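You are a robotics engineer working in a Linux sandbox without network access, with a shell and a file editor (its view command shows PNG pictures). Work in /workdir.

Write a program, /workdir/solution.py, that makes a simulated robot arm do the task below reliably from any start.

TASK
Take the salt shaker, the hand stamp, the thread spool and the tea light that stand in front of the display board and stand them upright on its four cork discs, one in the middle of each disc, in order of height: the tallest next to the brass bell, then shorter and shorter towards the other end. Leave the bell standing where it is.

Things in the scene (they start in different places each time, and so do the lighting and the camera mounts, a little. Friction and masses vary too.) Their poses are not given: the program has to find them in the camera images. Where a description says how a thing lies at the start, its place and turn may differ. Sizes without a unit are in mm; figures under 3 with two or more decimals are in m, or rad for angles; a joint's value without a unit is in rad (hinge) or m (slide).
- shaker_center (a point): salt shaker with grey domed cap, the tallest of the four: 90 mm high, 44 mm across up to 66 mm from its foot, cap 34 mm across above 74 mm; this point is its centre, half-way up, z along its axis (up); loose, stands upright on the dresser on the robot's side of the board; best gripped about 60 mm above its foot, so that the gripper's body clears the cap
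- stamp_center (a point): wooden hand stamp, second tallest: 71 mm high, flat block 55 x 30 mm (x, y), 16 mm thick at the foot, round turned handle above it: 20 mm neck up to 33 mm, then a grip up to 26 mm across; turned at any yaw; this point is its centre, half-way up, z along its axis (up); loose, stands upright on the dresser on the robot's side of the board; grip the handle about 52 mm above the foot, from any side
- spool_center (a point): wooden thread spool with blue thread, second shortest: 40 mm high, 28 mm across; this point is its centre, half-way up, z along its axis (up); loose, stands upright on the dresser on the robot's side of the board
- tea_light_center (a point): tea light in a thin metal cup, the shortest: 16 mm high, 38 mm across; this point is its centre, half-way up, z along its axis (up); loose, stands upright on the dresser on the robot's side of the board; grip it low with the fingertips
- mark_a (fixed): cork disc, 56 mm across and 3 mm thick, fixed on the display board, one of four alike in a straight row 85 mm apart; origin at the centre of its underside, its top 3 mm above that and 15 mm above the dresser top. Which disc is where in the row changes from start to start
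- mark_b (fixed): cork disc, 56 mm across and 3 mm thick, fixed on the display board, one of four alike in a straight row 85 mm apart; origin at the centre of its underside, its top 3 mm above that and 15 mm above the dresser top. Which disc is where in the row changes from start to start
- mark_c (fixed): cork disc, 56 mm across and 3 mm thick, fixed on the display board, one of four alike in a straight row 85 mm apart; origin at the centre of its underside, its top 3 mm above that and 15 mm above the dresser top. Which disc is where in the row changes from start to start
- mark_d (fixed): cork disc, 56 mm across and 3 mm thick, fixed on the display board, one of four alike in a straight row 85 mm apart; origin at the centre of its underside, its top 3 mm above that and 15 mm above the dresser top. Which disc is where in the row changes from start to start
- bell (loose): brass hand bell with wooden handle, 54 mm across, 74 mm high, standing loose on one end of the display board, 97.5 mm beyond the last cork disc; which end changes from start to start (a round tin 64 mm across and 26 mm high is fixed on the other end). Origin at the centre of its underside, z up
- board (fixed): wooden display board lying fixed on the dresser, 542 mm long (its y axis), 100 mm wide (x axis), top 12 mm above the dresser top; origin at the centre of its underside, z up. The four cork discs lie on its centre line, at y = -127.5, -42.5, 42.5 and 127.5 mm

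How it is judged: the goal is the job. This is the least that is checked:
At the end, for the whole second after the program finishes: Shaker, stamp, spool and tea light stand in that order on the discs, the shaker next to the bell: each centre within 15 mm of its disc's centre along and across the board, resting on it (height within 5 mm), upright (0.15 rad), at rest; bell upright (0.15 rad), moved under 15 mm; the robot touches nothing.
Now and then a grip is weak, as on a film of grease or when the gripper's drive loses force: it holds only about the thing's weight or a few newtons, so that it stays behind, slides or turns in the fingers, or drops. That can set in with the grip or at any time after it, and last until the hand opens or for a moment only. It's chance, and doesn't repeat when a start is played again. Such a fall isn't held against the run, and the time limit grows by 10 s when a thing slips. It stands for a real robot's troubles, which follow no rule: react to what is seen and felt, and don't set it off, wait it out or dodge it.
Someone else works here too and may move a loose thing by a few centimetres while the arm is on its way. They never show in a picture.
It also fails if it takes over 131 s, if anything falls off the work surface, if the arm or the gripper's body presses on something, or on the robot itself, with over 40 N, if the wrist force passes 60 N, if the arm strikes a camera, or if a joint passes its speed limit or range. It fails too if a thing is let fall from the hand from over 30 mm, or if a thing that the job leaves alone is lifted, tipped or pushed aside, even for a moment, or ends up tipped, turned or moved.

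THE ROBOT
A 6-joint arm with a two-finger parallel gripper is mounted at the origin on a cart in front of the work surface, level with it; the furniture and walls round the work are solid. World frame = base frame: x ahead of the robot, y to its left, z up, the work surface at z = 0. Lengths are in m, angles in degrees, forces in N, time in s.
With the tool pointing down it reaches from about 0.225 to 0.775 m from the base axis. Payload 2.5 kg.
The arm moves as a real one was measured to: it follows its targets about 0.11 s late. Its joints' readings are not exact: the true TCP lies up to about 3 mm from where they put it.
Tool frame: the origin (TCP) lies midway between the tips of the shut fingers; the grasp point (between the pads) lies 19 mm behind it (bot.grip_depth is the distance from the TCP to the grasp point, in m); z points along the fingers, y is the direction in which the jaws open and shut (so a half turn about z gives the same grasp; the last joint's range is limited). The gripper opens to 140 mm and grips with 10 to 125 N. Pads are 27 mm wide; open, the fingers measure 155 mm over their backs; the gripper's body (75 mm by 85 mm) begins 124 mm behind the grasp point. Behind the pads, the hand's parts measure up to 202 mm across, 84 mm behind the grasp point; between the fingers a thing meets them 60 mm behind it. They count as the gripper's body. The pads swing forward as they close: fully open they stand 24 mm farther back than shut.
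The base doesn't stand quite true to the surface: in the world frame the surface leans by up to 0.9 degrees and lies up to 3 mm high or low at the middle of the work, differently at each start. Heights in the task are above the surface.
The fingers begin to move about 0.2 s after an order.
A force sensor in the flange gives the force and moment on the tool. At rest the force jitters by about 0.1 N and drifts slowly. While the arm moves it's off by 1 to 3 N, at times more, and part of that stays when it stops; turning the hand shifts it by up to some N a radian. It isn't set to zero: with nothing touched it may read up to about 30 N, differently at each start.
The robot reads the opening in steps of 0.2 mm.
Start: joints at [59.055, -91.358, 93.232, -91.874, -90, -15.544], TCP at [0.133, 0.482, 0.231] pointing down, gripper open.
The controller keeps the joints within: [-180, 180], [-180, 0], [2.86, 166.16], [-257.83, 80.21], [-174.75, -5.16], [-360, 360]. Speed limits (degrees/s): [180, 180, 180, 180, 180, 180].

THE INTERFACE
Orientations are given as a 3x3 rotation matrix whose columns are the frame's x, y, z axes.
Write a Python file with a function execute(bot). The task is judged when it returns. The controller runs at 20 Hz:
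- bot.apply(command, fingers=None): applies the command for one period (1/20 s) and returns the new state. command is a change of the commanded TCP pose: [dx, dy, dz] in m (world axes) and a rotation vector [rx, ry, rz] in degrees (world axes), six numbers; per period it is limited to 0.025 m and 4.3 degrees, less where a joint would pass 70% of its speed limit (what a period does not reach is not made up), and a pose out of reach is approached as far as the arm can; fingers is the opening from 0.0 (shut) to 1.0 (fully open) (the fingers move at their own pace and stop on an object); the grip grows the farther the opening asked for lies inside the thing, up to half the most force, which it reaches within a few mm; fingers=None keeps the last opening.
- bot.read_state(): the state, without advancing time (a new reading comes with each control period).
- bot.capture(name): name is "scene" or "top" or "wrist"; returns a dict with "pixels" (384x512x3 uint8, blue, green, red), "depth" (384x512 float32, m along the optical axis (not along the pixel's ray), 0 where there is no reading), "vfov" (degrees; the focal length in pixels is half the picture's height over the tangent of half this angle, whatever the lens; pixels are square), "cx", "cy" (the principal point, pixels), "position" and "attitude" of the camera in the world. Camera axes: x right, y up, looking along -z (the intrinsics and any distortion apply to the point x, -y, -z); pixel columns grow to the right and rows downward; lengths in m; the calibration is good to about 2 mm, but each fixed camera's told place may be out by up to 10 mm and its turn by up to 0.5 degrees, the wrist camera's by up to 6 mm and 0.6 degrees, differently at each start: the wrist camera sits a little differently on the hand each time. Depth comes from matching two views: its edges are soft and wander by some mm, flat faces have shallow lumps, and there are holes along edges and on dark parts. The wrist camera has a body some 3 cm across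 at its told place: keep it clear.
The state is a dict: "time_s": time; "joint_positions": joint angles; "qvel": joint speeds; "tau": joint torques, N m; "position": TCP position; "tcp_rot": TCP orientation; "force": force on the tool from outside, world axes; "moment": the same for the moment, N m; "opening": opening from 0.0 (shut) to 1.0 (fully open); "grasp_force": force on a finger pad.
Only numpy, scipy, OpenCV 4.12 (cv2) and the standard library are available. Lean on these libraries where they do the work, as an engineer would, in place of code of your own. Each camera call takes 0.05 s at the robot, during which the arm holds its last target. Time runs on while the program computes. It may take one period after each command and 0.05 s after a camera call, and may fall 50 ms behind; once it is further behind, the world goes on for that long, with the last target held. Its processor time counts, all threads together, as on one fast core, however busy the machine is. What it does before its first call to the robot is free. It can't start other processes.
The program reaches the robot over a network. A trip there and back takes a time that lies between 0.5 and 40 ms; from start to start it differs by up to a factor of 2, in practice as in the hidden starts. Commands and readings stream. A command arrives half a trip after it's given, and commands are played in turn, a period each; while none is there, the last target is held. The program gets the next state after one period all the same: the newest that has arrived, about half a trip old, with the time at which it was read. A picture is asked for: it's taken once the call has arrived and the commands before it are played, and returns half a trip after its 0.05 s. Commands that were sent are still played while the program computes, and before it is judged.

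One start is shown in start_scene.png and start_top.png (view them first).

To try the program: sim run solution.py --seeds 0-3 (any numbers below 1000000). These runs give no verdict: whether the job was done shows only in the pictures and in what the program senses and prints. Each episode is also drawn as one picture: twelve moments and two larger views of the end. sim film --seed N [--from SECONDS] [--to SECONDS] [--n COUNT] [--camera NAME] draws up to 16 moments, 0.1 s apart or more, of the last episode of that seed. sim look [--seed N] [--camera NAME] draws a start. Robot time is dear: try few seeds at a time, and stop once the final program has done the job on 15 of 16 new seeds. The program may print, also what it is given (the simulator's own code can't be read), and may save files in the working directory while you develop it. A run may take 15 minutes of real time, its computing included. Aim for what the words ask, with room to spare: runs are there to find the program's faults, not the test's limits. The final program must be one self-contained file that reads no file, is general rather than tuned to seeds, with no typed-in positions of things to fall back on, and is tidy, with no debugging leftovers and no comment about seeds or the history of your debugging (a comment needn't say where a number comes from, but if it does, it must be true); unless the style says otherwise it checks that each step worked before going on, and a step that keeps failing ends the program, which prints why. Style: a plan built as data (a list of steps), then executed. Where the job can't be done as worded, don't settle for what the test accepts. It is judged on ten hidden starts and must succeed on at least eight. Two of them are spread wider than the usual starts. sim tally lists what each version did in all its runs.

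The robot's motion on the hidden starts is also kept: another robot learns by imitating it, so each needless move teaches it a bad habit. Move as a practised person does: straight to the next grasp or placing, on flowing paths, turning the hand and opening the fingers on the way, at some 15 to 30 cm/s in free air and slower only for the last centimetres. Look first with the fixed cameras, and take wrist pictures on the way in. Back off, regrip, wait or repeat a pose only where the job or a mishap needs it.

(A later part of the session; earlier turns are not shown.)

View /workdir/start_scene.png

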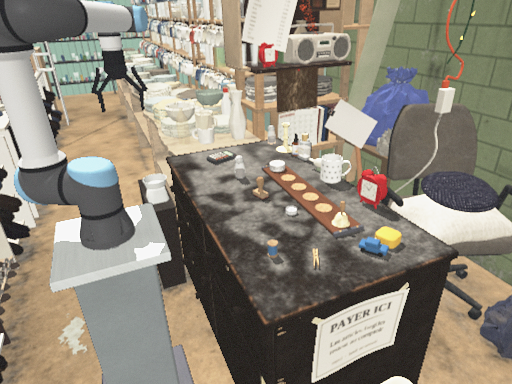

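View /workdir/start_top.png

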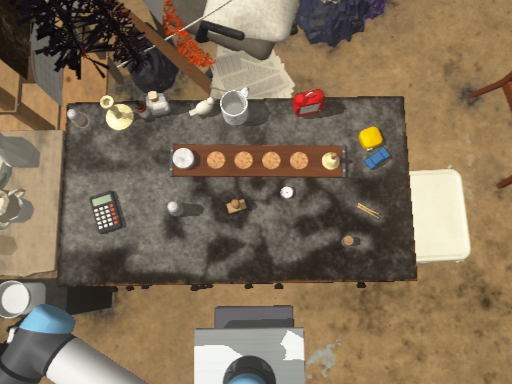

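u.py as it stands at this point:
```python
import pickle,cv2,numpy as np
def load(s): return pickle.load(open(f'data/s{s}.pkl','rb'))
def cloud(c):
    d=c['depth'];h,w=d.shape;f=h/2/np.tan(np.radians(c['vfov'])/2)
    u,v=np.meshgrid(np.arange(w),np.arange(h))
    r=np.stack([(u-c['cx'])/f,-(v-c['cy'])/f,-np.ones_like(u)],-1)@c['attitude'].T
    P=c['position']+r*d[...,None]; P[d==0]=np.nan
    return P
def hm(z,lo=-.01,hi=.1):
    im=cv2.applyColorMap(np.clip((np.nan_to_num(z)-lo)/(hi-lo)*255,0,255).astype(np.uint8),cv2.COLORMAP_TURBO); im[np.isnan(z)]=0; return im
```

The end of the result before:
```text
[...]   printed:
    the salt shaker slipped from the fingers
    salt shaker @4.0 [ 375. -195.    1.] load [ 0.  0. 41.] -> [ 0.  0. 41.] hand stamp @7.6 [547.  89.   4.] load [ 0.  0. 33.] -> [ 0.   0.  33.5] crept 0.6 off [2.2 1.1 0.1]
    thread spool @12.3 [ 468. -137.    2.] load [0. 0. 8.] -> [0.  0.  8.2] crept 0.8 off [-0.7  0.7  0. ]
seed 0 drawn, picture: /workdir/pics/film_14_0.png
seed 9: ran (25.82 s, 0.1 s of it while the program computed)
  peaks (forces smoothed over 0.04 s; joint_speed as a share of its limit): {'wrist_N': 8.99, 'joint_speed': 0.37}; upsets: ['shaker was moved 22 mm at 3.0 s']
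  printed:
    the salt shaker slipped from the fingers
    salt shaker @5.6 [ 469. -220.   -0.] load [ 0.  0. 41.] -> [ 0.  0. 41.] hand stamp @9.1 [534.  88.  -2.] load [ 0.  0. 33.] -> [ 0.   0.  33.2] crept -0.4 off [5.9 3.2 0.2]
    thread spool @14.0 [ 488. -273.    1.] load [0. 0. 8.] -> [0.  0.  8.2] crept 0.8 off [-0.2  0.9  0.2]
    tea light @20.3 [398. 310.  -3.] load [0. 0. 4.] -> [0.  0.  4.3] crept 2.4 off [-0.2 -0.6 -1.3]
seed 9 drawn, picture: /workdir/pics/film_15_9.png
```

```bash
cd /workdir; cat > lg.py <<'E'
import pickle,sys,numpy as np
np.set_printoptions(precision=1,suppress=True,linewidth=200)
L,C,E=pickle.load(open(f'data/r{sys.argv[1]}.pkl','rb'))
r=list(map(float,sys.argv[2:]))
for a,b in zip(r[::2],r[1::2]):
  print()
  for s in L:
    if a<=s['time_s']<=b: print(f"{s['time_s']:.2f}",s['step'][:12],s['position']*1e3,s['cmd'][:3]*1e3,s['force'],f"o {s['opening']*140:.1f}/{s['f']*140:.1f} g {s['grasp_force']:.1f}")
E
python3 lg.py 0 3.8 5 7.5 8.4 9.2 10.4 19.8 21;python3 lg.py 9 10.8 12
```

View /workdir/pics/film_14_0.png

```text

3.80 reach:salt s [ 374.8 -195.4   58.9] [ 0.   0.  -4.1] [ 12.3   3.3 -15.9] o 72.0/72.0 g 0.0
3.85 reach:salt s [ 374.7 -195.4   53.5] [ 0.   0.  -2.8] [ 12.    3.4 -15.8] o 72.0/72.0 g 0.0
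3.90 reach:salt s [ 374.7 -195.3   49.3] [ 0.   0.  -1.7] [ 12.4   3.4 -16.7] o 72.0/72.0 g 0.0
3.95 reach:salt s [ 374.7 -195.3   46.3] [ 0.  0. -1.] [ 11.8   4.1 -16.3] o 72.0/72.0 g 0.0
4.00 reach:salt s [ 374.7 -195.3   44.3] [ 0.   0.  -0.4] [ 11.4   4.5 -15.9] o 72.0/72.0 g 0.0
4.05 grip:salt sh [ 374.7 -195.4   43.1] [ 0.   0.  -0.1] [ 12.    4.3 -16.1] o 72.0/34.0 g 0.0
4.10 grip:salt sh [ 374.7 -195.4   42.5] [ 0.  0. -0.] [ 12.    4.  -15.8] o 72.0/34.0 g 0.0
4.15 grip:salt sh [ 374.8 -195.4   42.2] [0. 0. 0.] [ 11.9   4.5 -15.5] o 72.0/34.0 g 0.0
4.20 grip:salt sh [ 374.8 -195.4   42. ] [0. 0. 0.] [ 12.2   4.4 -15.4] o 72.0/34.0 g 0.0
4.25 grip:salt sh [ 374.8 -195.4   42. ] [0. 0. 0.] [ 12.5   4.4 -15.5] o 62.1/34.0 g 0.0
4.30 grip:salt sh [ 374.8 -195.4   42. ] [0. 0. 0.] [ 12.4   4.3 -15.6] o 49.6/34.0 g 0.0
4.35 grip:salt sh [ 374.8 -195.5   42. ] [0. 0. 0.] [10.9  5.5 -4.3] o 37.5/34.0 g 18.9
4.40 carry:salt s [ 375.  -195.6   42.3] [0.  0.  0.2] [10.1  5.6 -7.9] o 35.5/34.0 g 41.9
4.45 withdraw: [ 375.  -195.6   42.4] [0.  0.  0.3] [ 11.3   4.7 -11.4] o 35.5/34.0 g 41.7
4.50 withdraw: [ 374.9 -195.5   42.4] [0. 0. 1.] [ 12.5   3.8 -16.4] o 35.5/34.0 g 41.1
4.55 withdraw: [ 374.7 -195.4   42.8] [0.  0.  2.3] [ 12.3   4.2 -17. ] o 35.5/34.0 g 41.1
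4.60 withdraw: [ 374.7 -195.3   44. ] [0.  0.  4.3] [ 12.3   4.1 -17.5] o 35.5/34.0 g 41.1
4.65 withdraw: [ 374.6 -195.2   46.6] [0.  0.  6.7] [ 12.2   3.8 -18.3] o 35.5/34.0 g 41.1
4.70 withdraw: [ 374.5 -195.2   51. ] [0.  0.  9.2] [ 11.9   3.8 -17.6] o 35.5/34.0 g 41.1
4.75 withdraw: [ 374.6 -195.2   57.6] [ 0.   0.  11.2] [ 12.1   2.8 -18. ] o 35.5/34.0 g 41.1
4.80 withdraw: [ 374.6 -195.3   66.4] [ 0.   0.  12.5] [ 11.9   3.8 -18.5] o 35.5/34.0 g 41.1
4.85 withdraw: [ 374.7 -195.4   77. ] [ 0.   0.  12.7] [ 12.3   2.8 -18.1] o 35.5/34.0 g 41.1
4.90 withdraw: [ 374.9 -195.5   88.8] [ 0.   0.  11.8] [ 12.5   3.4 -16.9] o 35.5/34.0 g 41.1
4.95 withdraw: [ 375.  -195.6  100.8] [ 0.  0. 10.] [ 12.6   3.8 -16.6] o 35.5/34.0 g 41.2
5.00 withdraw: [ 375.1 -195.7  112.1] [0.  0.  7.7] [ 12.3   3.4 -16. ] o 35.5/34.0 g 41.2

7.51 reach:hand s [546.8  89.   43.6] [ 0.   0.  -1.5] [ 12.3   4.7 -16.1] o 53.9/54.0 g 0.0
7.56 reach:hand s [546.7  89.   40.9] [ 0.   0.  -0.8] [ 12.6   4.3 -15.9] o 53.9/54.0 g 0.0
7.61 grip:hand st [546.8  89.   39.1] [ 0.   0.  -0.3] [ 12.5   4.2 -16.2] o 53.9/16.0 g 0.0
7.66 grip:hand st [546.8  89.   38.1] [ 0.   0.  -0.1] [ 12.7   4.3 -16.1] o 53.9/16.0 g 0.0
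7.71 grip:hand st [546.8  89.   37.6] [0. 0. 0.] [ 12.5   4.3 -15.9] o 53.9/16.0 g 0.0
7.76 grip:hand st [546.9  89.   37.4] [0. 0. 0.] [ 12.8   4.5 -16. ] o 53.9/16.0 g 0.0
7.81 grip:hand st [546.9  89.   37.3] [0. 0. 0.] [ 12.8   4.2 -16.1] o 44.2/16.0 g 0.0
7.86 grip:hand st [546.9  89.   37.3] [0. 0. 0.] [ 12.7   4.2 -15.9] o 31.7/16.0 g 0.0
7.91 grip:hand st [547.1  88.9  37.5] [0. 0. 0.] [ 11.7   4.  -10.7] o 22.9/16.0 g 60.9
7.96 carry:hand s [547.1  88.9  37.6] [0.  0.  0.2] [ 11.4   3.5 -11.3] o 22.6/16.0 g 60.8
8.01 carry:hand s [547.1  88.9  37.7] [0.  0.  0.9] [ 12.1   3.8 -13.3] o 22.6/16.0 g 60.8
8.06 carry:hand s [546.9  89.   37.9] [ 0.1 -0.1  2.2] [ 13.1   4.4 -17.2] o 22.6/16.0 g 60.9
8.11 carry:hand s [546.8  88.9  38.9] [ 0.6 -0.4  3.8] [ 12.8   4.3 -17.2] o 22.6/16.0 g 60.9
8.16 carry:hand s [547.   88.8  41.2] [ 1.6 -1.   5.2] [ 12.    4.  -17.5] o 22.6/16.0 g 60.9
8.21 carry:hand s [547.8  88.3  44.8] [ 3.1 -2.   6.1] [ 10.7   4.3 -16.4] o 22.6/16.0 g 60.9
8.26 carry:hand s [549.7  87.1  49.7] [ 5.  -3.3  6.2] [ 11.9   4.3 -17. ] o 22.6/16.0 g 60.9
8.31 carry:hand s [553.   85.   55.3] [ 7.  -4.6  5.5] [ 10.4   4.4 -16.2] o 22.6/16.0 g 60.9
8.36 carry:hand s [558.1  81.8  61.1] [ 8.7 -5.8  4.3] [ 10.9   3.5 -16.3] o 22.6/16.0 g 60.9

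9.21 carry:hand s [639.2  25.5  54.3] [ 0.   0.  -0.2] [ 11.9   3.3 -16.4] o 22.6/16.0 g 60.9
9.26 carry:hand s [639.2  25.5  53.4] [ 0.  0. -0.] [ 11.9   3.6 -15.7] o 22.6/16.0 g 60.9
9.31 set_down:han [639.2  25.5  53. ] [ 0.   0.  -0.3] [ 12.2   3.4 -15.6] o 22.6/16.0 g 60.9
9.36 set_down:han [639.2  25.5  52.8] [ 0.   0.  -0.3] [ 12.5   4.2 -15.8] o 22.6/16.0 g 60.9
9.41 set_down:han [639.2  25.5  52.5] [ 0.   0.  -0.3] [ 12.1   4.  -15.7] o 22.6/16.0 g 60.9
9.46 set_down:han [639.3  25.5  52.3] [ 0.   0.  -0.3] [ 11.9   3.4 -12.9] o 22.6/16.0 g 61.2
9.51 set_down:han [639.4  25.4  52.2] [0.  0.  0.6] [ 11.8   3.4 -11.8] o 22.6/46.0 g 61.4
9.56 set_down:han [639.4  25.4  52.3] [0. 0. 0.] [ 12.1   3.8 -13.7] o 22.6/46.0 g 61.2
9.61 set_down:han [639.3  25.5  52.3] [0. 0. 0.] [ 12.2   3.4 -14.6] o 22.6/46.0 g 61.1
9.66 set_down:han [639.3  25.5  52.3] [0. 0. 0.] [ 12.1   3.2 -14.9] o 22.6/46.0 g 61.0
9.71 set_down:han [639.3  25.5  52.3] [0. 0. 0.] [ 12.4   3.5 -15.6] o 32.5/46.0 g 0.0
9.76 set_down:han [639.3  25.5  52.3] [0. 0. 0.] [ 12.2   3.2 -15.4] o 44.2/46.0 g 0.0
9.86 reach:thread [639.3  25.5  52.3] [0.  0.  0.2] [ 11.8   3.4 -15.7] o 46.0/46.0 g 0.0
9.91 reach:thread [639.3  25.5  52.4] [0.  0.  0.9] [ 12.1   3.2 -15.6] o 46.0/46.0 g 0.0
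9.96 reach:thread [639.2  25.5  52.7] [0.  0.  2.3] [ 12.2   2.9 -15.8] o 46.0/46.0 g 0.0
10.01 reach:thread [639.1  25.5  53.9] [0.  0.  4.3] [ 11.6   3.4 -16.9] o 46.0/46.0 g 0.0
10.06 reach:thread [639.1  25.5  56.4] [-0.1 -0.   6.7] [ 12.8   4.7 -16.6] o 46.0/46.0 g 0.0
10.11 reach:thread [639.   25.5  60.8] [-0.3 -0.3  8.7] [ 12.    4.2 -16.5] o 46.0/46.0 g 0.0
10.16 reach:thread [638.8  25.4  67.2] [-1.1 -1.   9.8] [ 12.3   4.5 -17.4] o 46.0/46.0 g 0.0
10.21 reach:thread [638.4  24.9  75.3] [-2.3 -2.1  9.5] [ 11.9   4.4 -17. ] o 46.0/46.0 g 0.0
10.26 reach:thread [637.2  23.7  84.3] [-3.9 -3.5  8.1] [ 11.9   4.2 -16.2] o 46.0/46.0 g 0.0
10.31 reach:thread [635.   21.4  93.2] [-5.7 -5.1  5.9] [ 13.    4.  -15.1] o 46.0/46.0 g 0.0
10.36 reach:thread [631.2  17.9 100.9] [-7.3 -6.7  3.6] [ 13.3   3.8 -14.5] o 46.0/56.0 g 0.0

19.82 carry:tea li [565.1 -63.3  86.6] [  6.2 -11.9   0.6] [ 11.4   3.2 -15.4] o 32.5/28.0 g 61.3
19.87 carry:tea li [571.3 -75.3  87.5] [  6.1 -11.7   0.3] [ 11.4   3.  -16.6] o 32.5/28.0 g 61.3
19.92 carry:tea li [577.5 -87.1  88.1] [  5.7 -11.1  -0.4] [ 12.2   3.  -15.4] o 32.5/28.0 g 61.3
20.02 carry:tea li [ 587.1 -106.3   88.1] [ 5.1 -9.8 -1.5] [ 11.9   4.1 -16.6] o 32.5/28.0 g 61.3
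20.07 carry:tea li [ 590.6 -112.9   87.5] [ 4.1 -7.9 -2.9] [ 12.5   4.7 -15.9] o 32.5/28.0 g 61.3
20.12 carry:tea li [ 594.7 -120.5   86. ] [ 3.  -5.8 -4.6] [ 12.1   3.7 -15.1] o 32.5/28.0 g 61.3
20.17 carry:tea li [ 598.3 -127.5   83.1] [ 1.9 -3.7 -6.2] [ 12.6   2.5 -14.5] o 32.5/28.0 g 61.3
20.22 carry:tea li [ 601.3 -133.1   78.8] [ 1.  -1.9 -7.4] [ 12.    1.9 -14.3] o 32.5/28.0 g 61.4
20.27 carry:tea li [ 603.3 -137.    72.9] [ 0.4 -0.8 -8. ] [ 12.7   3.2 -13.9] o 32.5/28.0 g 61.7
20.32 carry:tea li [ 604.4 -139.4   65.8] [ 0.1 -0.2 -7.9] [ 13.2   3.8 -14.3] o 32.5/28.0 g 62.1
20.37 carry:tea li [ 605.  -140.6   58.2] [ 0.   0.  -7.2] [ 11.8   3.2 -14.1] o 32.5/28.0 g 62.1
20.47 carry:tea li [ 605.  -141.1   45.7] [ 0.   0.  -6.1] [ 12.4   4.3 -15.7] o 32.5/28.0 g 62.0
20.52 carry:tea li [ 606.2 -141.4   42.9] [ 0.   0.  -4.9] [-1.9 15.8 44.8] o 32.5/28.0 g 97.4

10.81 carry:hand s [661.4 -51.6  63.1] [ 0.5 -0.8 -4.3] [-10.1  -5.7  -6.9] o 22.2/16.0 g 60.9
10.86 carry:hand s [662.6 -53.   59.7] [-0.  -0.2 -3.5] [-10.1  -6.5  -6.5] o 22.2/16.0 g 60.9
10.91 carry:hand s [663.  -53.9  55.9] [-0.1 -0.  -2.4] [-9.6 -7.2 -7.6] o 22.2/16.0 g 60.9
10.96 carry:hand s [663.2 -54.3  52.6] [ 0.   0.  -1.4] [-10.1  -6.   -7.7] o 22.2/16.0 g 60.9
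11.01 carry:hand s [663.2 -54.4  50.1] [ 0.   0.  -0.7] [-10.5  -6.1  -8.5] o 22.2/16.0 g 60.9
11.06 carry:hand s [663.2 -54.5  48.6] [ 0.   0.  -0.3] [-10.4  -6.3  -8.3] o 22.2/16.0 g 60.9
11.11 carry:hand s [663.4 -54.5  47.8] [ 0.   0.  -0.1] [-10.4  -5.3  -2.5] o 22.2/16.0 g 61.3
11.16 set_down:han [663.6 -54.5  47.7] [ 0.   0.  -0.3] [-11.2  -5.3  -1.7] o 22.2/16.0 g 61.4
11.21 set_down:han [663.8 -54.5  47.6] [ 0.   0.  -0.3] [-10.9  -5.2  -0.3] o 22.2/16.0 g 61.5
11.26 set_down:han [663.9 -54.5  47.5] [ 0.   0.  -0.3] [-10.9  -5.3   1.7] o 22.2/16.0 g 61.6
11.31 set_down:han [664.  -54.5  47.4] [0.  0.  1.3] [-11.2  -5.    2.8] o 22.2/46.0 g 61.7
11.36 set_down:han [663.9 -54.5  47.6] [0. 0. 0.] [-11.2  -5.8  -1.2] o 22.2/46.0 g 61.3
11.41 set_down:han [663.8 -54.5  47.8] [0. 0. 0.] [-10.8  -5.8  -2.9] o 22.2/46.0 g 61.2
11.46 set_down:han [663.7 -54.5  47.8] [0. 0. 0.] [-10.5  -5.9  -3.3] o 22.2/46.0 g 61.2
11.51 set_down:han [663.5 -54.5  47.7] [0. 0. 0.] [-10.3  -6.4  -7. ] o 32.2/46.0 g 0.2
11.56 set_down:han [663.4 -54.5  47.5] [0. 0. 0.] [-10.3  -6.5  -7. ] o 44.2/46.0 g 0.0
11.66 reach:thread [663.4 -54.5  47.5] [0.  0.  0.2] [-10.6  -6.5  -7.1] o 46.0/46.0 g 0.0
11.71 reach:thread [663.4 -54.5  47.6] [0.  0.  0.9] [-10.7  -6.6  -7.2] o 46.0/46.0 g 0.0
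11.76 reach:thread [663.3 -54.5  48. ] [0.  0.  2.3] [-10.7  -6.5  -8. ] o 46.0/46.0 g 0.0
11.81 reach:thread [663.3 -54.5  49.1] [0.  0.  4.3] [-10.6  -5.9  -8.2] o 46.0/46.0 g 0.0
11.86 reach:thread [663.2 -54.5  51.7] [-0.1 -0.1  6.7] [-10.7  -6.6  -8.4] o 46.0/46.0 g 0.0
11.91 reach:thread [663.1 -54.5  56. ] [-0.3 -0.4  8.7] [-10.4  -6.7  -8.2] o 46.0/46.0 g 0.0
11.96 reach:thread [663.  -54.7  62.4] [-1.  -1.2  9.7] [-9.5 -6.2 -7.9] o 46.0/46.0 g 0.0
```

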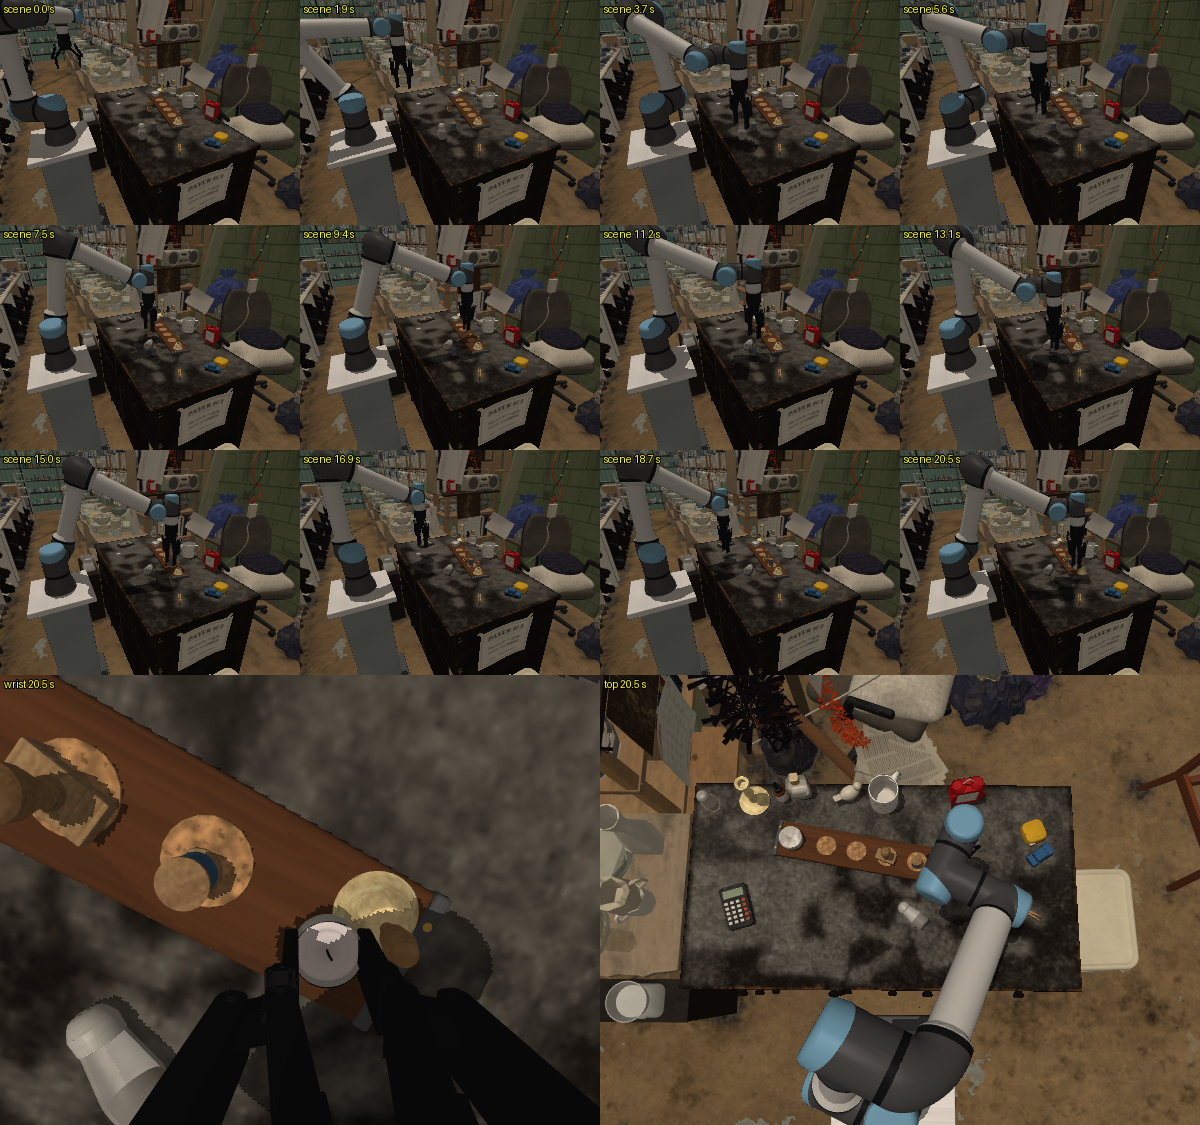

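```bash
cd /workdir; cat > sh.py <<'E'
from u import *
import sys
L,C,E=pickle.load(open(f'data/r{sys.argv[1]}.pkl','rb'))
if len(sys.argv)==2:
    for i,c in enumerate(C): print(i,c['name'],round(c['t'],2),c['step'],(c['state']['position']*1e3).round())
    sys.exit()
ims=[]
for i in map(int,sys.argv[2:]):
    c=C[i];im=np.hstack([c['pixels'],hm(cloud(c)[...,2],-.01,.13)]);cv2.putText(im,f"{i} {c['t']:.1f} {c['step']}",(5,20),0,.6,(0,255,255),2);ims.append(im)
if len(ims)%2: ims.append(ims[0]*0)
cv2.imwrite('a.png',np.vstack([np.hstack(ims[i:i+2]) for i in range(0,len(ims),2)]))
E
python3 sh.py 9; python3 sh.py 9 2 3 4 6 8 9 13 18; python3 lg.py 9 2.9 5.9 14.2 14.5 22.5 24.8
```

View /workdir/a.png

```text
0 wrist 0  [133. 482. 231.]
1 top 0  [133. 482. 231.]
2 wrist 2.8 reach:salt shaker [422. -68. 157.]
3 wrist 3.4 reach:salt shaker [ 484. -187.  132.]
4 wrist 6.85 withdraw: [ 469. -220.  141.]
5 wrist 7.86 reach:hand stamp [505. -43. 130.]
6 wrist 8.41 reach:hand stamp [530.  74. 112.]
7 wrist 10.26 carry:hand stamp [604.  12.  74.]
8 wrist 10.66 carry:hand stamp [657. -47.  68.]
9 wrist 11.56 check:hand stamp [663. -55.  48.]
10 wrist 12.66 reach:thread spool [ 570. -167.  114.]
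11 wrist 13.36 reach:thread spool [ 488. -271.   86.]
12 wrist 16.31 carry:thread spool [645.  13. 102.]
13 wrist 16.62 carry:thread spool [654.  29.  53.]
14 wrist 17.67 check:thread spool [657.  31.  21.]
15 wrist 19.22 reach:tea light [497. 208.  82.]
16 wrist 19.77 reach:tea light [415. 299.  60.]
17 wrist 21.97 carry:tea light [585. 165.  52.]
18 wrist 22.32 carry:tea light [639. 123.  43.]
19 wrist 23.62 check:tea light [648. 115.  15.]

2.90 reach:salt s [426.1 -76.1 156.1] [  6.2 -11.9  -1.6] [-5.4 -3.3 -6.2] o 72.0/72.0 g 0.0
2.95 reach:salt s [430.2 -83.9 155.1] [  6.2 -11.9  -1.6] [-6.3 -3.8 -6.9] o 72.0/72.0 g 0.0
3.00 reach:salt s [435.4 -93.6 154. ] [  6.2 -11.9  -1.6] [-6.1 -4.4 -7.3] o 72.0/72.0 g 0.0
3.05 reach:salt s [ 441.2 -104.6  152.6] [  6.2 -11.9  -1.6] [-6.6 -5.8 -6.6] o 72.0/72.0 g 0.0
3.10 reach:salt s [ 447.3 -116.1  151. ] [  6.2 -11.9  -1.6] [-6.2 -4.5 -7.3] o 72.0/72.0 g 0.0
3.15 reach:salt s [ 453.4 -127.8  149.4] [  6.2 -11.7  -1.7] [-6.3 -4.2 -7.7] o 72.0/72.0 g 0.0
3.20 reach:salt s [ 459.6 -139.6  147.8] [  5.9 -11.2  -2. ] [-5.3 -4.9 -6.8] o 72.0/72.0 g 0.0
3.25 reach:salt s [ 465.7 -151.2  146. ] [  5.3 -10.1  -2.8] [-6.1 -5.3 -7.2] o 72.0/72.0 g 0.0
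3.30 reach:salt s [ 471.4 -162.1  143.8] [ 4.4 -8.4 -3.9] [-5.3 -5.9 -6.4] o 72.0/72.0 g 0.0
3.35 reach:salt s [ 476.5 -172.   140.8] [ 3.3 -6.3 -5.3] [-5.9 -6.5 -5.5] o 72.0/72.0 g 0.0
3.40 reach:salt s [ 480.9 -180.3  136.7] [ 2.2 -4.2 -6.7] [-5.3 -6.9 -6.1] o 72.0/72.0 g 0.0
3.50 reach:salt s [ 485.8 -190.3  127.5] [ 1.6 -3.2 -5. ] [-6.  -5.3 -6.8] o 72.0/72.0 g 0.0
3.55 reach:salt s [ 487.3 -193.1  124.2] [ 0.9 -2.  -2.9] [-5.8 -6.  -7.5] o 72.0/72.0 g 0.0
3.60 reach:salt s [ 488.5 -195.4  120.8] [ 0.2 -0.8 -0.8] [-6.2 -5.2 -6.7] o 72.0/72.0 g 0.0
3.65 reach:salt s [ 489.2 -197.1  118.3] [-0.3 -0.3  0.3] [-6.  -4.9 -7.8] o 72.0/72.0 g 0.0
3.70 reach:salt s [ 489.5 -198.2  117.2] [-0.5 -0.4  0.5] [-6.4 -6.5 -7.5] o 72.0/72.0 g 0.0
3.75 reach:salt s [ 489.4 -198.9  117. ] [-0.6 -0.6  0.7] [-6.3 -5.7 -7.5] o 72.0/72.0 g 0.0
3.80 reach:salt s [ 489.  -199.4  117.3] [-0.8 -0.7  0.8] [-5.9 -5.7 -8.1] o 72.0/72.0 g 0.0
3.85 reach:salt s [ 488.5 -200.1  117.9] [-0.8 -0.8  0.9] [-6.3 -5.9 -7.1] o 72.0/72.0 g 0.0
3.90 reach:salt s [ 487.9 -200.8  118.7] [-0.9 -0.9  1. ] [-6.6 -5.8 -7.5] o 72.0/72.0 g 0.0
3.95 reach:salt s [ 487.1 -201.6  119.6] [-0.9 -0.9  1. ] [-7.1 -5.5 -7.2] o 72.0/72.0 g 0.0
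4.00 reach:salt s [ 486.2 -202.5  120.6] [-0.9 -0.9  1. ] [-6.1 -4.7 -7.4] o 72.0/72.0 g 0.0
4.05 reach:salt s [ 485.3 -203.4  121.6] [-0.9 -0.9  1. ] [-7.2 -5.2 -7.3] o 72.0/72.0 g 0.0
4.10 reach:salt s [ 484.4 -204.3  122.6] [-0.9 -0.9  1. ] [-7.6 -6.7 -8.6] o 72.0/72.0 g 0.0
4.15 reach:salt s [ 483.5 -205.2  123.6] [-0.9 -0.9  1. ] [-7.7 -5.6 -7.4] o 72.0/72.0 g 0.0
4.20 reach:salt s [ 482.6 -206.   124.6] [-0.9 -0.9  1. ] [-8.4 -5.6 -6.7] o 72.0/72.0 g 0.0
4.25 reach:salt s [ 481.7 -206.9  125.6] [-0.9 -0.9  1. ] [-7.7 -6.5 -7.2] o 72.0/72.0 g 0.0
4.30 reach:salt s [ 480.8 -207.8  126.6] [-0.9 -0.9  1. ] [-8.9 -6.  -6.7] o 72.0/72.0 g 0.0
4.35 reach:salt s [ 479.9 -208.7  127.6] [-0.9 -0.9  1. ] [-8.1 -5.8 -7. ] o 72.0/72.0 g 0.0
4.40 reach:salt s [ 479.  -209.6  128.6] [-0.9 -0.9  1. ] [-9.9 -5.6 -7.4] o 72.0/72.0 g 0.0
4.45 reach:salt s [ 478.1 -210.5  129.6] [-0.9 -0.9  1. ] [-8.8 -6.3 -7.5] o 72.0/72.0 g 0.0
4.50 reach:salt s [ 477.2 -211.4  130.6] [-0.9 -0.9  1. ] [-9.7 -5.9 -7. ] o 72.0/72.0 g 0.0
4.55 reach:salt s [ 476.3 -212.3  131.7] [-0.9 -0.9  1. ] [-9.1 -6.1 -6.3] o 72.0/72.0 g 0.0
4.60 reach:salt s [ 475.3 -213.2  132.7] [-0.9 -0.9  1. ] [-9.5 -5.9 -7.2] o 72.0/72.0 g 0.0
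4.65 reach:salt s [ 474.4 -214.1  133.7] [-0.9 -0.9  0.9] [-9.9 -5.8 -7.3] o 72.0/72.0 g 0.0
4.70 reach:salt s [ 473.5 -215.   134.7] [-0.9 -0.9  0.6] [-10.2  -6.5  -7.5] o 72.0/72.0 g 0.0
4.75 reach:salt s [ 472.7 -215.8  135.5] [-0.8 -0.8 -0.2] [-10.2  -6.   -7. ] o 72.0/72.0 g 0.0
4.80 reach:salt s [ 471.9 -216.7  135.9] [-0.7 -0.7 -1.5] [-10.9  -5.5  -7.1] o 72.0/72.0 g 0.0
4.85 reach:salt s [ 471.1 -217.5  135.5] [-0.5 -0.5 -3.2] [-10.8  -5.5  -6.7] o 72.0/72.0 g 0.0
4.90 reach:salt s [ 470.5 -218.2  133.8] [-0.4 -0.4 -5.1] [-10.8  -4.8  -5.7] o 72.0/72.0 g 0.0
4.95 reach:salt s [ 470.  -218.8  130.7] [-0.2 -0.2 -6.8] [-11.5  -5.8  -5.8] o 72.0/72.0 g 0.0
5.00 reach:salt s [ 469.6 -219.2  125.8] [-0.1 -0.1 -8.2] [-11.5  -5.7  -6.4] o 72.0/72.0 g 0.0
5.05 reach:salt s [ 469.4 -219.5  119.3] [-0. -0. -9.] [-11.6  -5.4  -7.2] o 72.0/72.0 g 0.0
5.10 reach:salt s [ 469.2 -219.6  111.6] [-0.  -0.  -9.3] [-10.9  -5.4  -6. ] o 72.0/72.0 g 0.0
5.15 reach:salt s [ 469.1 -219.7  102.9] [ 0.   0.  -9.2] [-12.2  -5.7  -6.4] o 72.0/72.0 g 0.0
5.20 reach:salt s [ 469.1 -219.7   93.9] [ 0.   0.  -8.8] [-12.2  -5.3  -6.3] o 72.0/72.0 g 0.0
5.25 reach:salt s [ 469.  -219.7   84.9] [ 0.   0.  -8.2] [-11.5  -5.7  -7. ] o 72.0/72.0 g 0.0
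5.30 reach:salt s [ 468.9 -219.6   76.2] [ 0.   0.  -7.2] [-10.6  -5.8  -8.1] o 72.0/72.0 g 0.0
5.35 reach:salt s [ 468.9 -219.6   68.2] [ 0.   0.  -6.1] [-11.2  -5.   -7.9] o 72.0/72.0 g 0.0
5.40 reach:salt s [ 468.8 -219.5   61. ] [ 0.   0.  -4.7] [-10.6  -5.5  -7.8] o 72.0/72.0 g 0.0
5.45 reach:salt s [ 468.8 -219.5   54.9] [ 0.   0.  -3.4] [-11.2  -5.2  -7.6] o 72.0/72.0 g 0.0
5.50 reach:salt s [ 468.7 -219.4   50.1] [ 0.   0.  -2.2] [-12.4  -5.5  -7.7] o 72.0/72.0 g 0.0
5.55 reach:salt s [ 468.7 -219.4   46.5] [ 0.   0.  -1.3] [-11.   -5.5  -7.1] o 72.0/72.0 g 0.0
5.60 reach:salt s [ 468.7 -219.4   44.1] [ 0.   0.  -0.7] [-11.9  -4.7  -6.9] o 72.0/72.0 g 0.0
5.65 grip:salt sh [ 468.7 -219.5   42.5] [ 0.   0.  -0.2] [-11.8  -5.4  -6.9] o 72.0/34.0 g 0.0
5.70 grip:salt sh [ 468.8 -219.5   41.6] [ 0.  0. -0.] [-11.1  -5.1  -7.5] o 72.0/34.0 g 0.0
5.75 grip:salt sh [ 468.8 -219.5   41.1] [0. 0. 0.] [-11.1  -5.4  -6.9] o 72.0/34.0 g 0.0
5.80 grip:salt sh [ 468.8 -219.5   41. ] [0. 0. 0.] [-10.9  -5.3  -7.1] o 72.0/34.0 g 0.0
5.85 grip:salt sh [ 468.8 -219.5   40.9] [0. 0. 0.] [-11.3  -5.4  -7.3] o 62.1/34.0 g 0.0
5.90 grip:salt sh [ 468.8 -219.5   40.9] [0. 0. 0.] [-11.2  -5.   -7.6] o 49.6/34.0 g 0.0

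14.21 grip:thread  [ 487.5 -272.6    8.7] [0. 0. 0.] [-12.6  -3.2  -7.3] o 55.9/18.0 g 0.0
14.26 grip:thread  [ 487.5 -272.6    8.7] [0. 0. 0.] [-12.8  -3.   -7.4] o 46.1/18.0 g 0.0
14.31 grip:thread  [ 487.5 -272.6    8.6] [0. 0. 0.] [-12.5  -3.   -7.1] o 33.7/18.0 g 0.0
14.36 grip:thread  [ 487.7 -272.8    9. ] [0. 0. 0.] [-11.9  -3.2  -4.6] o 25.2/18.0 g 61.0
14.41 carry:thread [ 487.8 -272.8    9. ] [0.  0.  0.2] [-12.8  -3.2  -3.3] o 25.2/18.0 g 60.9
14.46 carry:thread [ 487.7 -272.8    9. ] [0.  0.  0.9] [-12.5  -3.6  -5.8] o 25.2/18.0 g 60.9

22.52 carry:tea li [646.  116.7  32.9] [ 0.3 -0.3 -4.1] [-10.   -6.4  -7.1] o 33.4/28.0 g 61.3
22.57 carry:tea li [647.  115.7  28.7] [-0.  -0.1 -3. ] [-10.2  -6.5  -7. ] o 33.4/28.0 g 61.3
22.62 carry:tea li [647.4 115.2  24.9] [-0.  -0.  -1.9] [-10.2  -6.8  -7.2] o 33.4/28.0 g 61.3
22.67 carry:tea li [647.6 115.   21.8] [ 0.  0. -1.] [-9.8 -6.8 -7.9] o 33.4/28.0 g 61.3
22.72 carry:tea li [647.6 114.9  19.8] [ 0.   0.  -0.5] [-10.6  -6.7  -8.3] o 33.4/28.0 g 61.3
22.77 carry:tea li [647.6 114.9  18.6] [ 0.   0.  -0.1] [-10.4  -6.3  -7.1] o 33.4/28.0 g 61.3
22.82 carry:tea li [647.7 114.9  18. ] [ 0.  0. -0.] [-10.7  -6.5  -6.8] o 33.4/28.0 g 61.3
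22.87 set_down:tea [647.7 114.8  17.7] [ 0.   0.  -0.3] [-10.5  -6.8  -6.9] o 33.4/28.0 g 61.3
22.92 set_down:tea [647.8 114.9  17.5] [ 0.   0.  -0.3] [-11.   -6.1  -6.7] o 33.4/28.0 g 61.3
22.97 set_down:tea [647.8 114.9  17.2] [ 0.   0.  -0.3] [-11.   -5.9  -7.1] o 33.4/28.0 g 61.3
23.02 set_down:tea [647.8 114.9  17. ] [ 0.   0.  -0.3] [-10.9  -6.4  -7.1] o 33.4/28.0 g 61.3
23.07 set_down:tea [647.8 114.9  16.7] [ 0.   0.  -0.3] [-11.   -6.5  -7. ] o 33.4/28.0 g 61.3
23.12 set_down:tea [647.8 114.9  16.4] [ 0.   0.  -0.3] [-11.3  -6.3  -7.1] o 33.4/28.0 g 61.3
23.17 set_down:tea [647.8 114.9  16.1] [ 0.   0.  -0.3] [-10.8  -6.3  -7.1] o 33.4/28.0 g 61.3
23.22 set_down:tea [647.8 114.9  15.8] [ 0.   0.  -0.3] [-10.8  -6.1  -7.2] o 33.4/28.0 g 61.3
23.27 set_down:tea [647.8 114.9  15.5] [ 0.   0.  -0.3] [-10.4  -6.1  -7. ] o 33.4/28.0 g 61.3
23.32 set_down:tea [647.8 114.8  15.2] [ 0.   0.  -0.3] [-12.1  -5.9  -2.9] o 33.4/28.0 g 61.7
23.37 set_down:tea [647.9 114.8  15.2] [0.  0.  0.6] [-12.2  -5.9  -1.5] o 33.4/58.0 g 61.8
23.42 set_down:tea [647.9 114.9  15.2] [0. 0. 0.] [-11.4  -5.7  -4.8] o 33.4/58.0 g 61.5
23.47 set_down:tea [647.9 114.9  15.3] [0. 0. 0.] [-10.5  -5.5  -6. ] o 33.4/58.0 g 61.4
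23.52 set_down:tea [647.9 114.9  15.3] [0. 0. 0.] [-10.4  -5.8  -6.4] o 33.4/58.0 g 61.4
23.57 set_down:tea [647.8 114.9  15.2] [0. 0. 0.] [-10.5  -5.9  -7. ] o 43.3/58.0 g 0.0
23.62 set_down:tea [647.8 114.9  15.2] [0. 0. 0.] [-10.3  -5.8  -7. ] o 55.6/58.0 g 0.0
23.72 withdraw: [647.8 114.9  15.2] [0.  0.  0.2] [-10.4  -6.   -7.1] o 57.9/58.0 g 0.0
23.77 withdraw: [647.8 114.9  15.3] [0.  0.  0.9] [-10.4  -5.8  -7.3] o 57.9/58.0 g 0.0
23.82 withdraw: [647.7 114.9  15.7] [0.  0.  2.3] [-11.1  -5.8  -7.4] o 57.9/58.0 g 0.0
23.87 withdraw: [647.7 114.9  16.8] [0.  0.  4.3] [-10.6  -6.4  -7.4] o 57.9/58.0 g 0.0
23.92 withdraw: [647.6 114.9  19.3] [0.  0.  6.7] [-10.7  -5.8  -8.3] o 57.9/58.0 g 0.0
23.97 withdraw: [647.5 114.9  23.7] [0.  0.  9.2] [-10.6  -6.8  -9.8] o 57.9/58.0 g 0.0
24.02 withdraw: [647.5 114.9  30.3] [ 0.   0.  11.2] [-9.9 -5.6 -8.1] o 57.9/58.0 g 0.0
24.07 withdraw: [647.5 114.9  39.1] [ 0.   0.  12.5] [-10.4  -6.6  -8.9] o 57.9/58.0 g 0.0
24.12 withdraw: [647.7 114.8  49.7] [ 0.   0.  12.7] [-11.3  -6.3  -7.9] o 57.9/58.0 g 0.0
24.17 withdraw: [647.8 114.9  61.6] [ 0.   0.  11.8] [-10.7  -6.1  -7.3] o 57.9/58.0 g 0.0
24.22 withdraw: [648.  114.9  73.6] [ 0.  0. 10.] [-9.9 -6.  -7.4] o 57.9/58.0 g 0.0
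24.27 withdraw: [648.1 114.9  85. ] [0.  0.  7.7] [-9.5 -5.6 -6.2] o 57.9/58.0 g 0.0
24.32 withdraw: [648.2 114.8  94.8] [0.  0.  5.3] [-10.1  -6.1  -5.7] o 57.9/58.0 g 0.0
24.37 withdraw: [648.2 114.9 102.6] [0.  0.  3.1] [-10.6  -6.7  -6.6] o 57.9/58.0 g 0.0
24.42 withdraw: [648.2 114.9 108.3] [0.  0.  1.5] [-10.2  -5.6  -6.2] o 57.9/58.0 g 0.0
24.47 withdraw: [648.2 114.9 111.8] [0.  0.  0.5] [-10.1  -6.7  -6.5] o 57.9/58.0 g 0.0
24.52 withdraw: [648.1 114.9 113.8] [0.  0.  0.1] [-10.3  -6.4  -6.6] o 57.9/58.0 g 0.0
```

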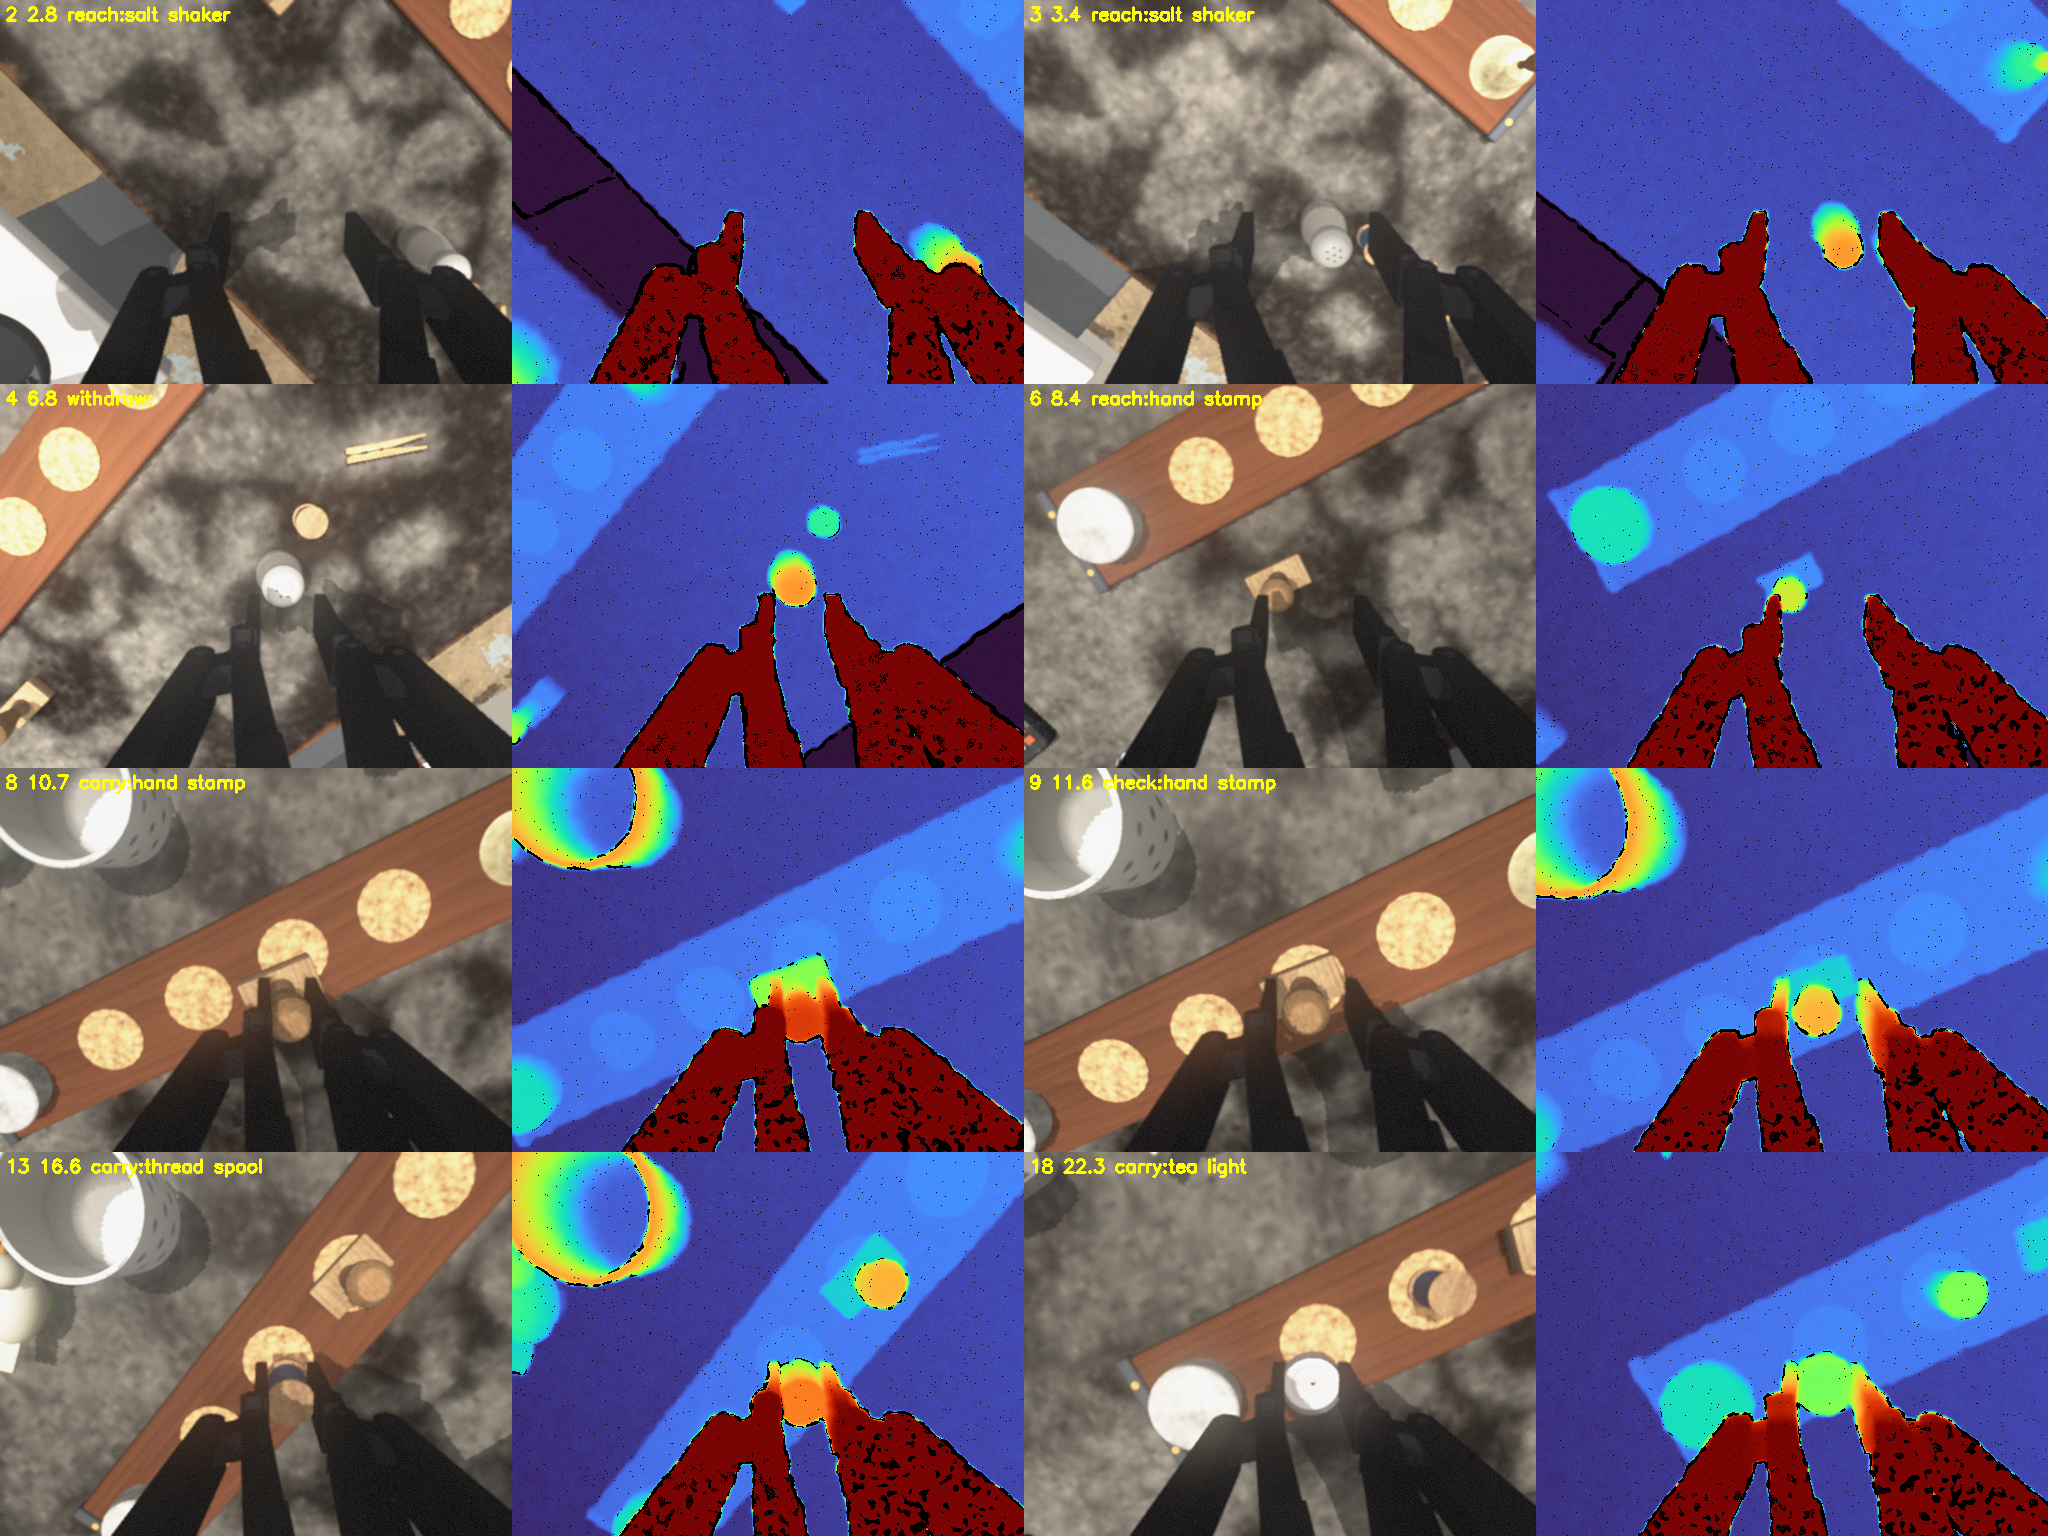

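```bash
cd /workdir; python3 lg.py 9 5.8 6.9; python3 lg.py 0 5.0 5.8|cut -c1-150; python3 sh.py 0 3 4; sim film --seed 9 --from 5.7 --to 6.8 --n 12 --camera wrist
```

View /workdir/a.png

```text

5.80 grip:salt sh [ 468.8 -219.5   41. ] [0. 0. 0.] [-10.9  -5.3  -7.1] o 72.0/34.0 g 0.0
5.85 grip:salt sh [ 468.8 -219.5   40.9] [0. 0. 0.] [-11.3  -5.4  -7.3] o 62.1/34.0 g 0.0
5.90 grip:salt sh [ 468.8 -219.5   40.9] [0. 0. 0.] [-11.2  -5.   -7.6] o 49.6/34.0 g 0.0
5.95 grip:salt sh [ 468.9 -219.6   40.9] [0. 0. 0.] [-8.1  1.7  1. ] o 37.4/34.0 g 14.7
6.00 carry:salt s [ 469.1 -219.7   41.2] [0.  0.  0.2] [-13.   -4.3  -2.3] o 35.5/34.0 g 38.8
6.05 withdraw: [ 469.  -219.7   41.2] [0.  0.  0.3] [-12.2  -4.2  -4.4] o 35.5/34.0 g 38.9
6.10 withdraw: [ 468.9 -219.6   41.3] [0. 0. 1.] [-11.7  -4.7  -8. ] o 35.5/34.0 g 38.5
6.15 withdraw: [ 468.9 -219.6   41.8] [0.  0.  2.3] [-12.3  -4.8  -0.5] o 35.4/34.0 g 37.0
6.20 withdraw: [ 469.1 -219.7   43.4] [0.  0.  4.3] [-11.5  -4.9  -3. ] o 35.4/34.0 g 31.3
6.25 withdraw: [ 468.9 -219.6   45.9] [0.  0.  6.7] [-11.1  -5.5  -7. ] o 36.4/34.0 g 9.9
6.30 withdraw: [ 468.7 -219.5   50.1] [0.  0.  9.2] [-12.1  -6.   -8.6] o 36.4/34.0 g 1.2
6.35 withdraw: [ 468.6 -219.4   56.6] [ 0.   0.  11.2] [-11.9  -5.5  -8.5] o 34.4/34.0 g 1.9
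6.40 withdraw: [ 468.7 -219.4   65.4] [ 0.   0.  12.5] [-12.   -5.4  -8.5] o 34.0/34.0 g 0.0
6.45 withdraw: [ 468.8 -219.5   76. ] [ 0.   0.  12.7] [-11.5  -5.1  -8.7] o 34.0/34.0 g 0.1
6.50 withdraw: [ 468.9 -219.6   87.8] [ 0.   0.  11.8] [-10.1  -4.1  -6.9] o 34.0/34.0 g 0.0
6.55 withdraw: [ 469.1 -219.7   99.8] [ 0.  0. 10.] [-11.1  -4.3  -7.3] o 34.0/34.0 g 0.0
6.60 withdraw: [ 469.2 -219.8  111.1] [0.  0.  7.7] [-11.4  -5.   -6.6] o 34.0/34.0 g 0.0
6.65 withdraw: [ 469.2 -219.8  120.9] [0.  0.  5.3] [-11.7  -4.5  -6.1] o 34.0/34.0 g 0.0
6.70 withdraw: [ 469.2 -219.8  128.7] [0.  0.  3.1] [-11.1  -5.5  -6.8] o 34.0/34.0 g 0.0
6.75 withdraw: [ 469.2 -219.8  134.3] [0.  0.  1.5] [-11.3  -5.2  -7.1] o 34.0/34.0 g 0.0
6.80 withdraw: [ 469.1 -219.8  137.9] [0.  0.  0.5] [-11.6  -5.5  -6.5] o 34.0/34.0 g 0.0
6.85 withdraw: [ 469.1 -219.7  139.8] [0.  0.  0.1] [-11.8  -5.6  -6.7] o 34.0/34.0 g 0.0

5.00 withdraw: [ 375.1 -195.7  112.1] [0.  0.  7.7] [ 12.3   3.4 -16. ] o 35.5/34.0 g 41.2
5.05 withdraw: [ 375.1 -195.8  121.9] [0.  0.  5.3] [ 12.2   3.5 -15.7] o 35.5/34.0 g 41.2
5.10 withdraw: [ 375.1 -195.8  129.7] [0.  0.  3.1] [ 11.2   3.9 -16. ] o 35.5/34.0 g 41.2
5.15 withdraw: [ 375.1 -195.7  135.3] [0.  0.  1.5] [ 10.9   3.4 -15.9] o 35.5/34.0 g 41.2
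5.20 withdraw: [ 375.  -195.7  138.8] [0.  0.  0.5] [ 11.7   3.3 -16.1] o 35.5/34.0 g 41.2
5.25 withdraw: [ 375.  -195.6  140.8] [0.  0.  0.1] [ 11.9   2.8 -16.1] o 35.5/34.0 g 41.2
5.36 reach:hand s [ 374.8 -195.4  142.2] [0.1 0.2 0. ] [ 12.2   4.  -16.5] o 35.5/34.0 g 41.2
5.41 reach:hand s [ 374.9 -195.3  142.3] [ 0.5  0.8 -0. ] [ 12.1   4.  -16.9] o 35.5/34.0 g 41.2
5.46 reach:hand s [ 375.1 -195.   142.4] [ 1.2  2.  -0.1] [ 11.7   2.9 -16.8] o 35.5/34.0 g 41.2
5.51 reach:hand s [ 375.7 -193.9  142.3] [ 2.3  3.7 -0.3] [ 11.7   2.7 -16.9] o 35.5/34.0 g 41.2
5.56 reach:hand s [ 377.1 -191.7  142.2] [ 3.5  5.7 -0.4] [ 11.5   2.7 -16.3] o 35.5/34.0 g 41.2
5.61 reach:hand s [ 379.5 -188.   141.9] [ 4.8  7.8 -0.6] [ 11.2   3.  -16.2] o 35.5/34.0 g 41.2
5.66 reach:hand s [ 383.  -182.4  141.4] [ 5.9  9.5 -0.7] [ 12.    2.3 -16.3] o 35.5/54.0 g 41.2
5.71 reach:hand s [ 387.7 -175.   140.9] [ 6.6 10.7 -0.8] [ 12.5   1.8 -15.9] o 35.5/54.0 g 41.2
5.76 reach:hand s [ 393.3 -166.   140.2] [ 7.  11.3 -0.9] [ 11.5   2.9 -16.8] o 35.5/54.0 g 41.2
picture: /workdir/pics/part_0_9.png
```

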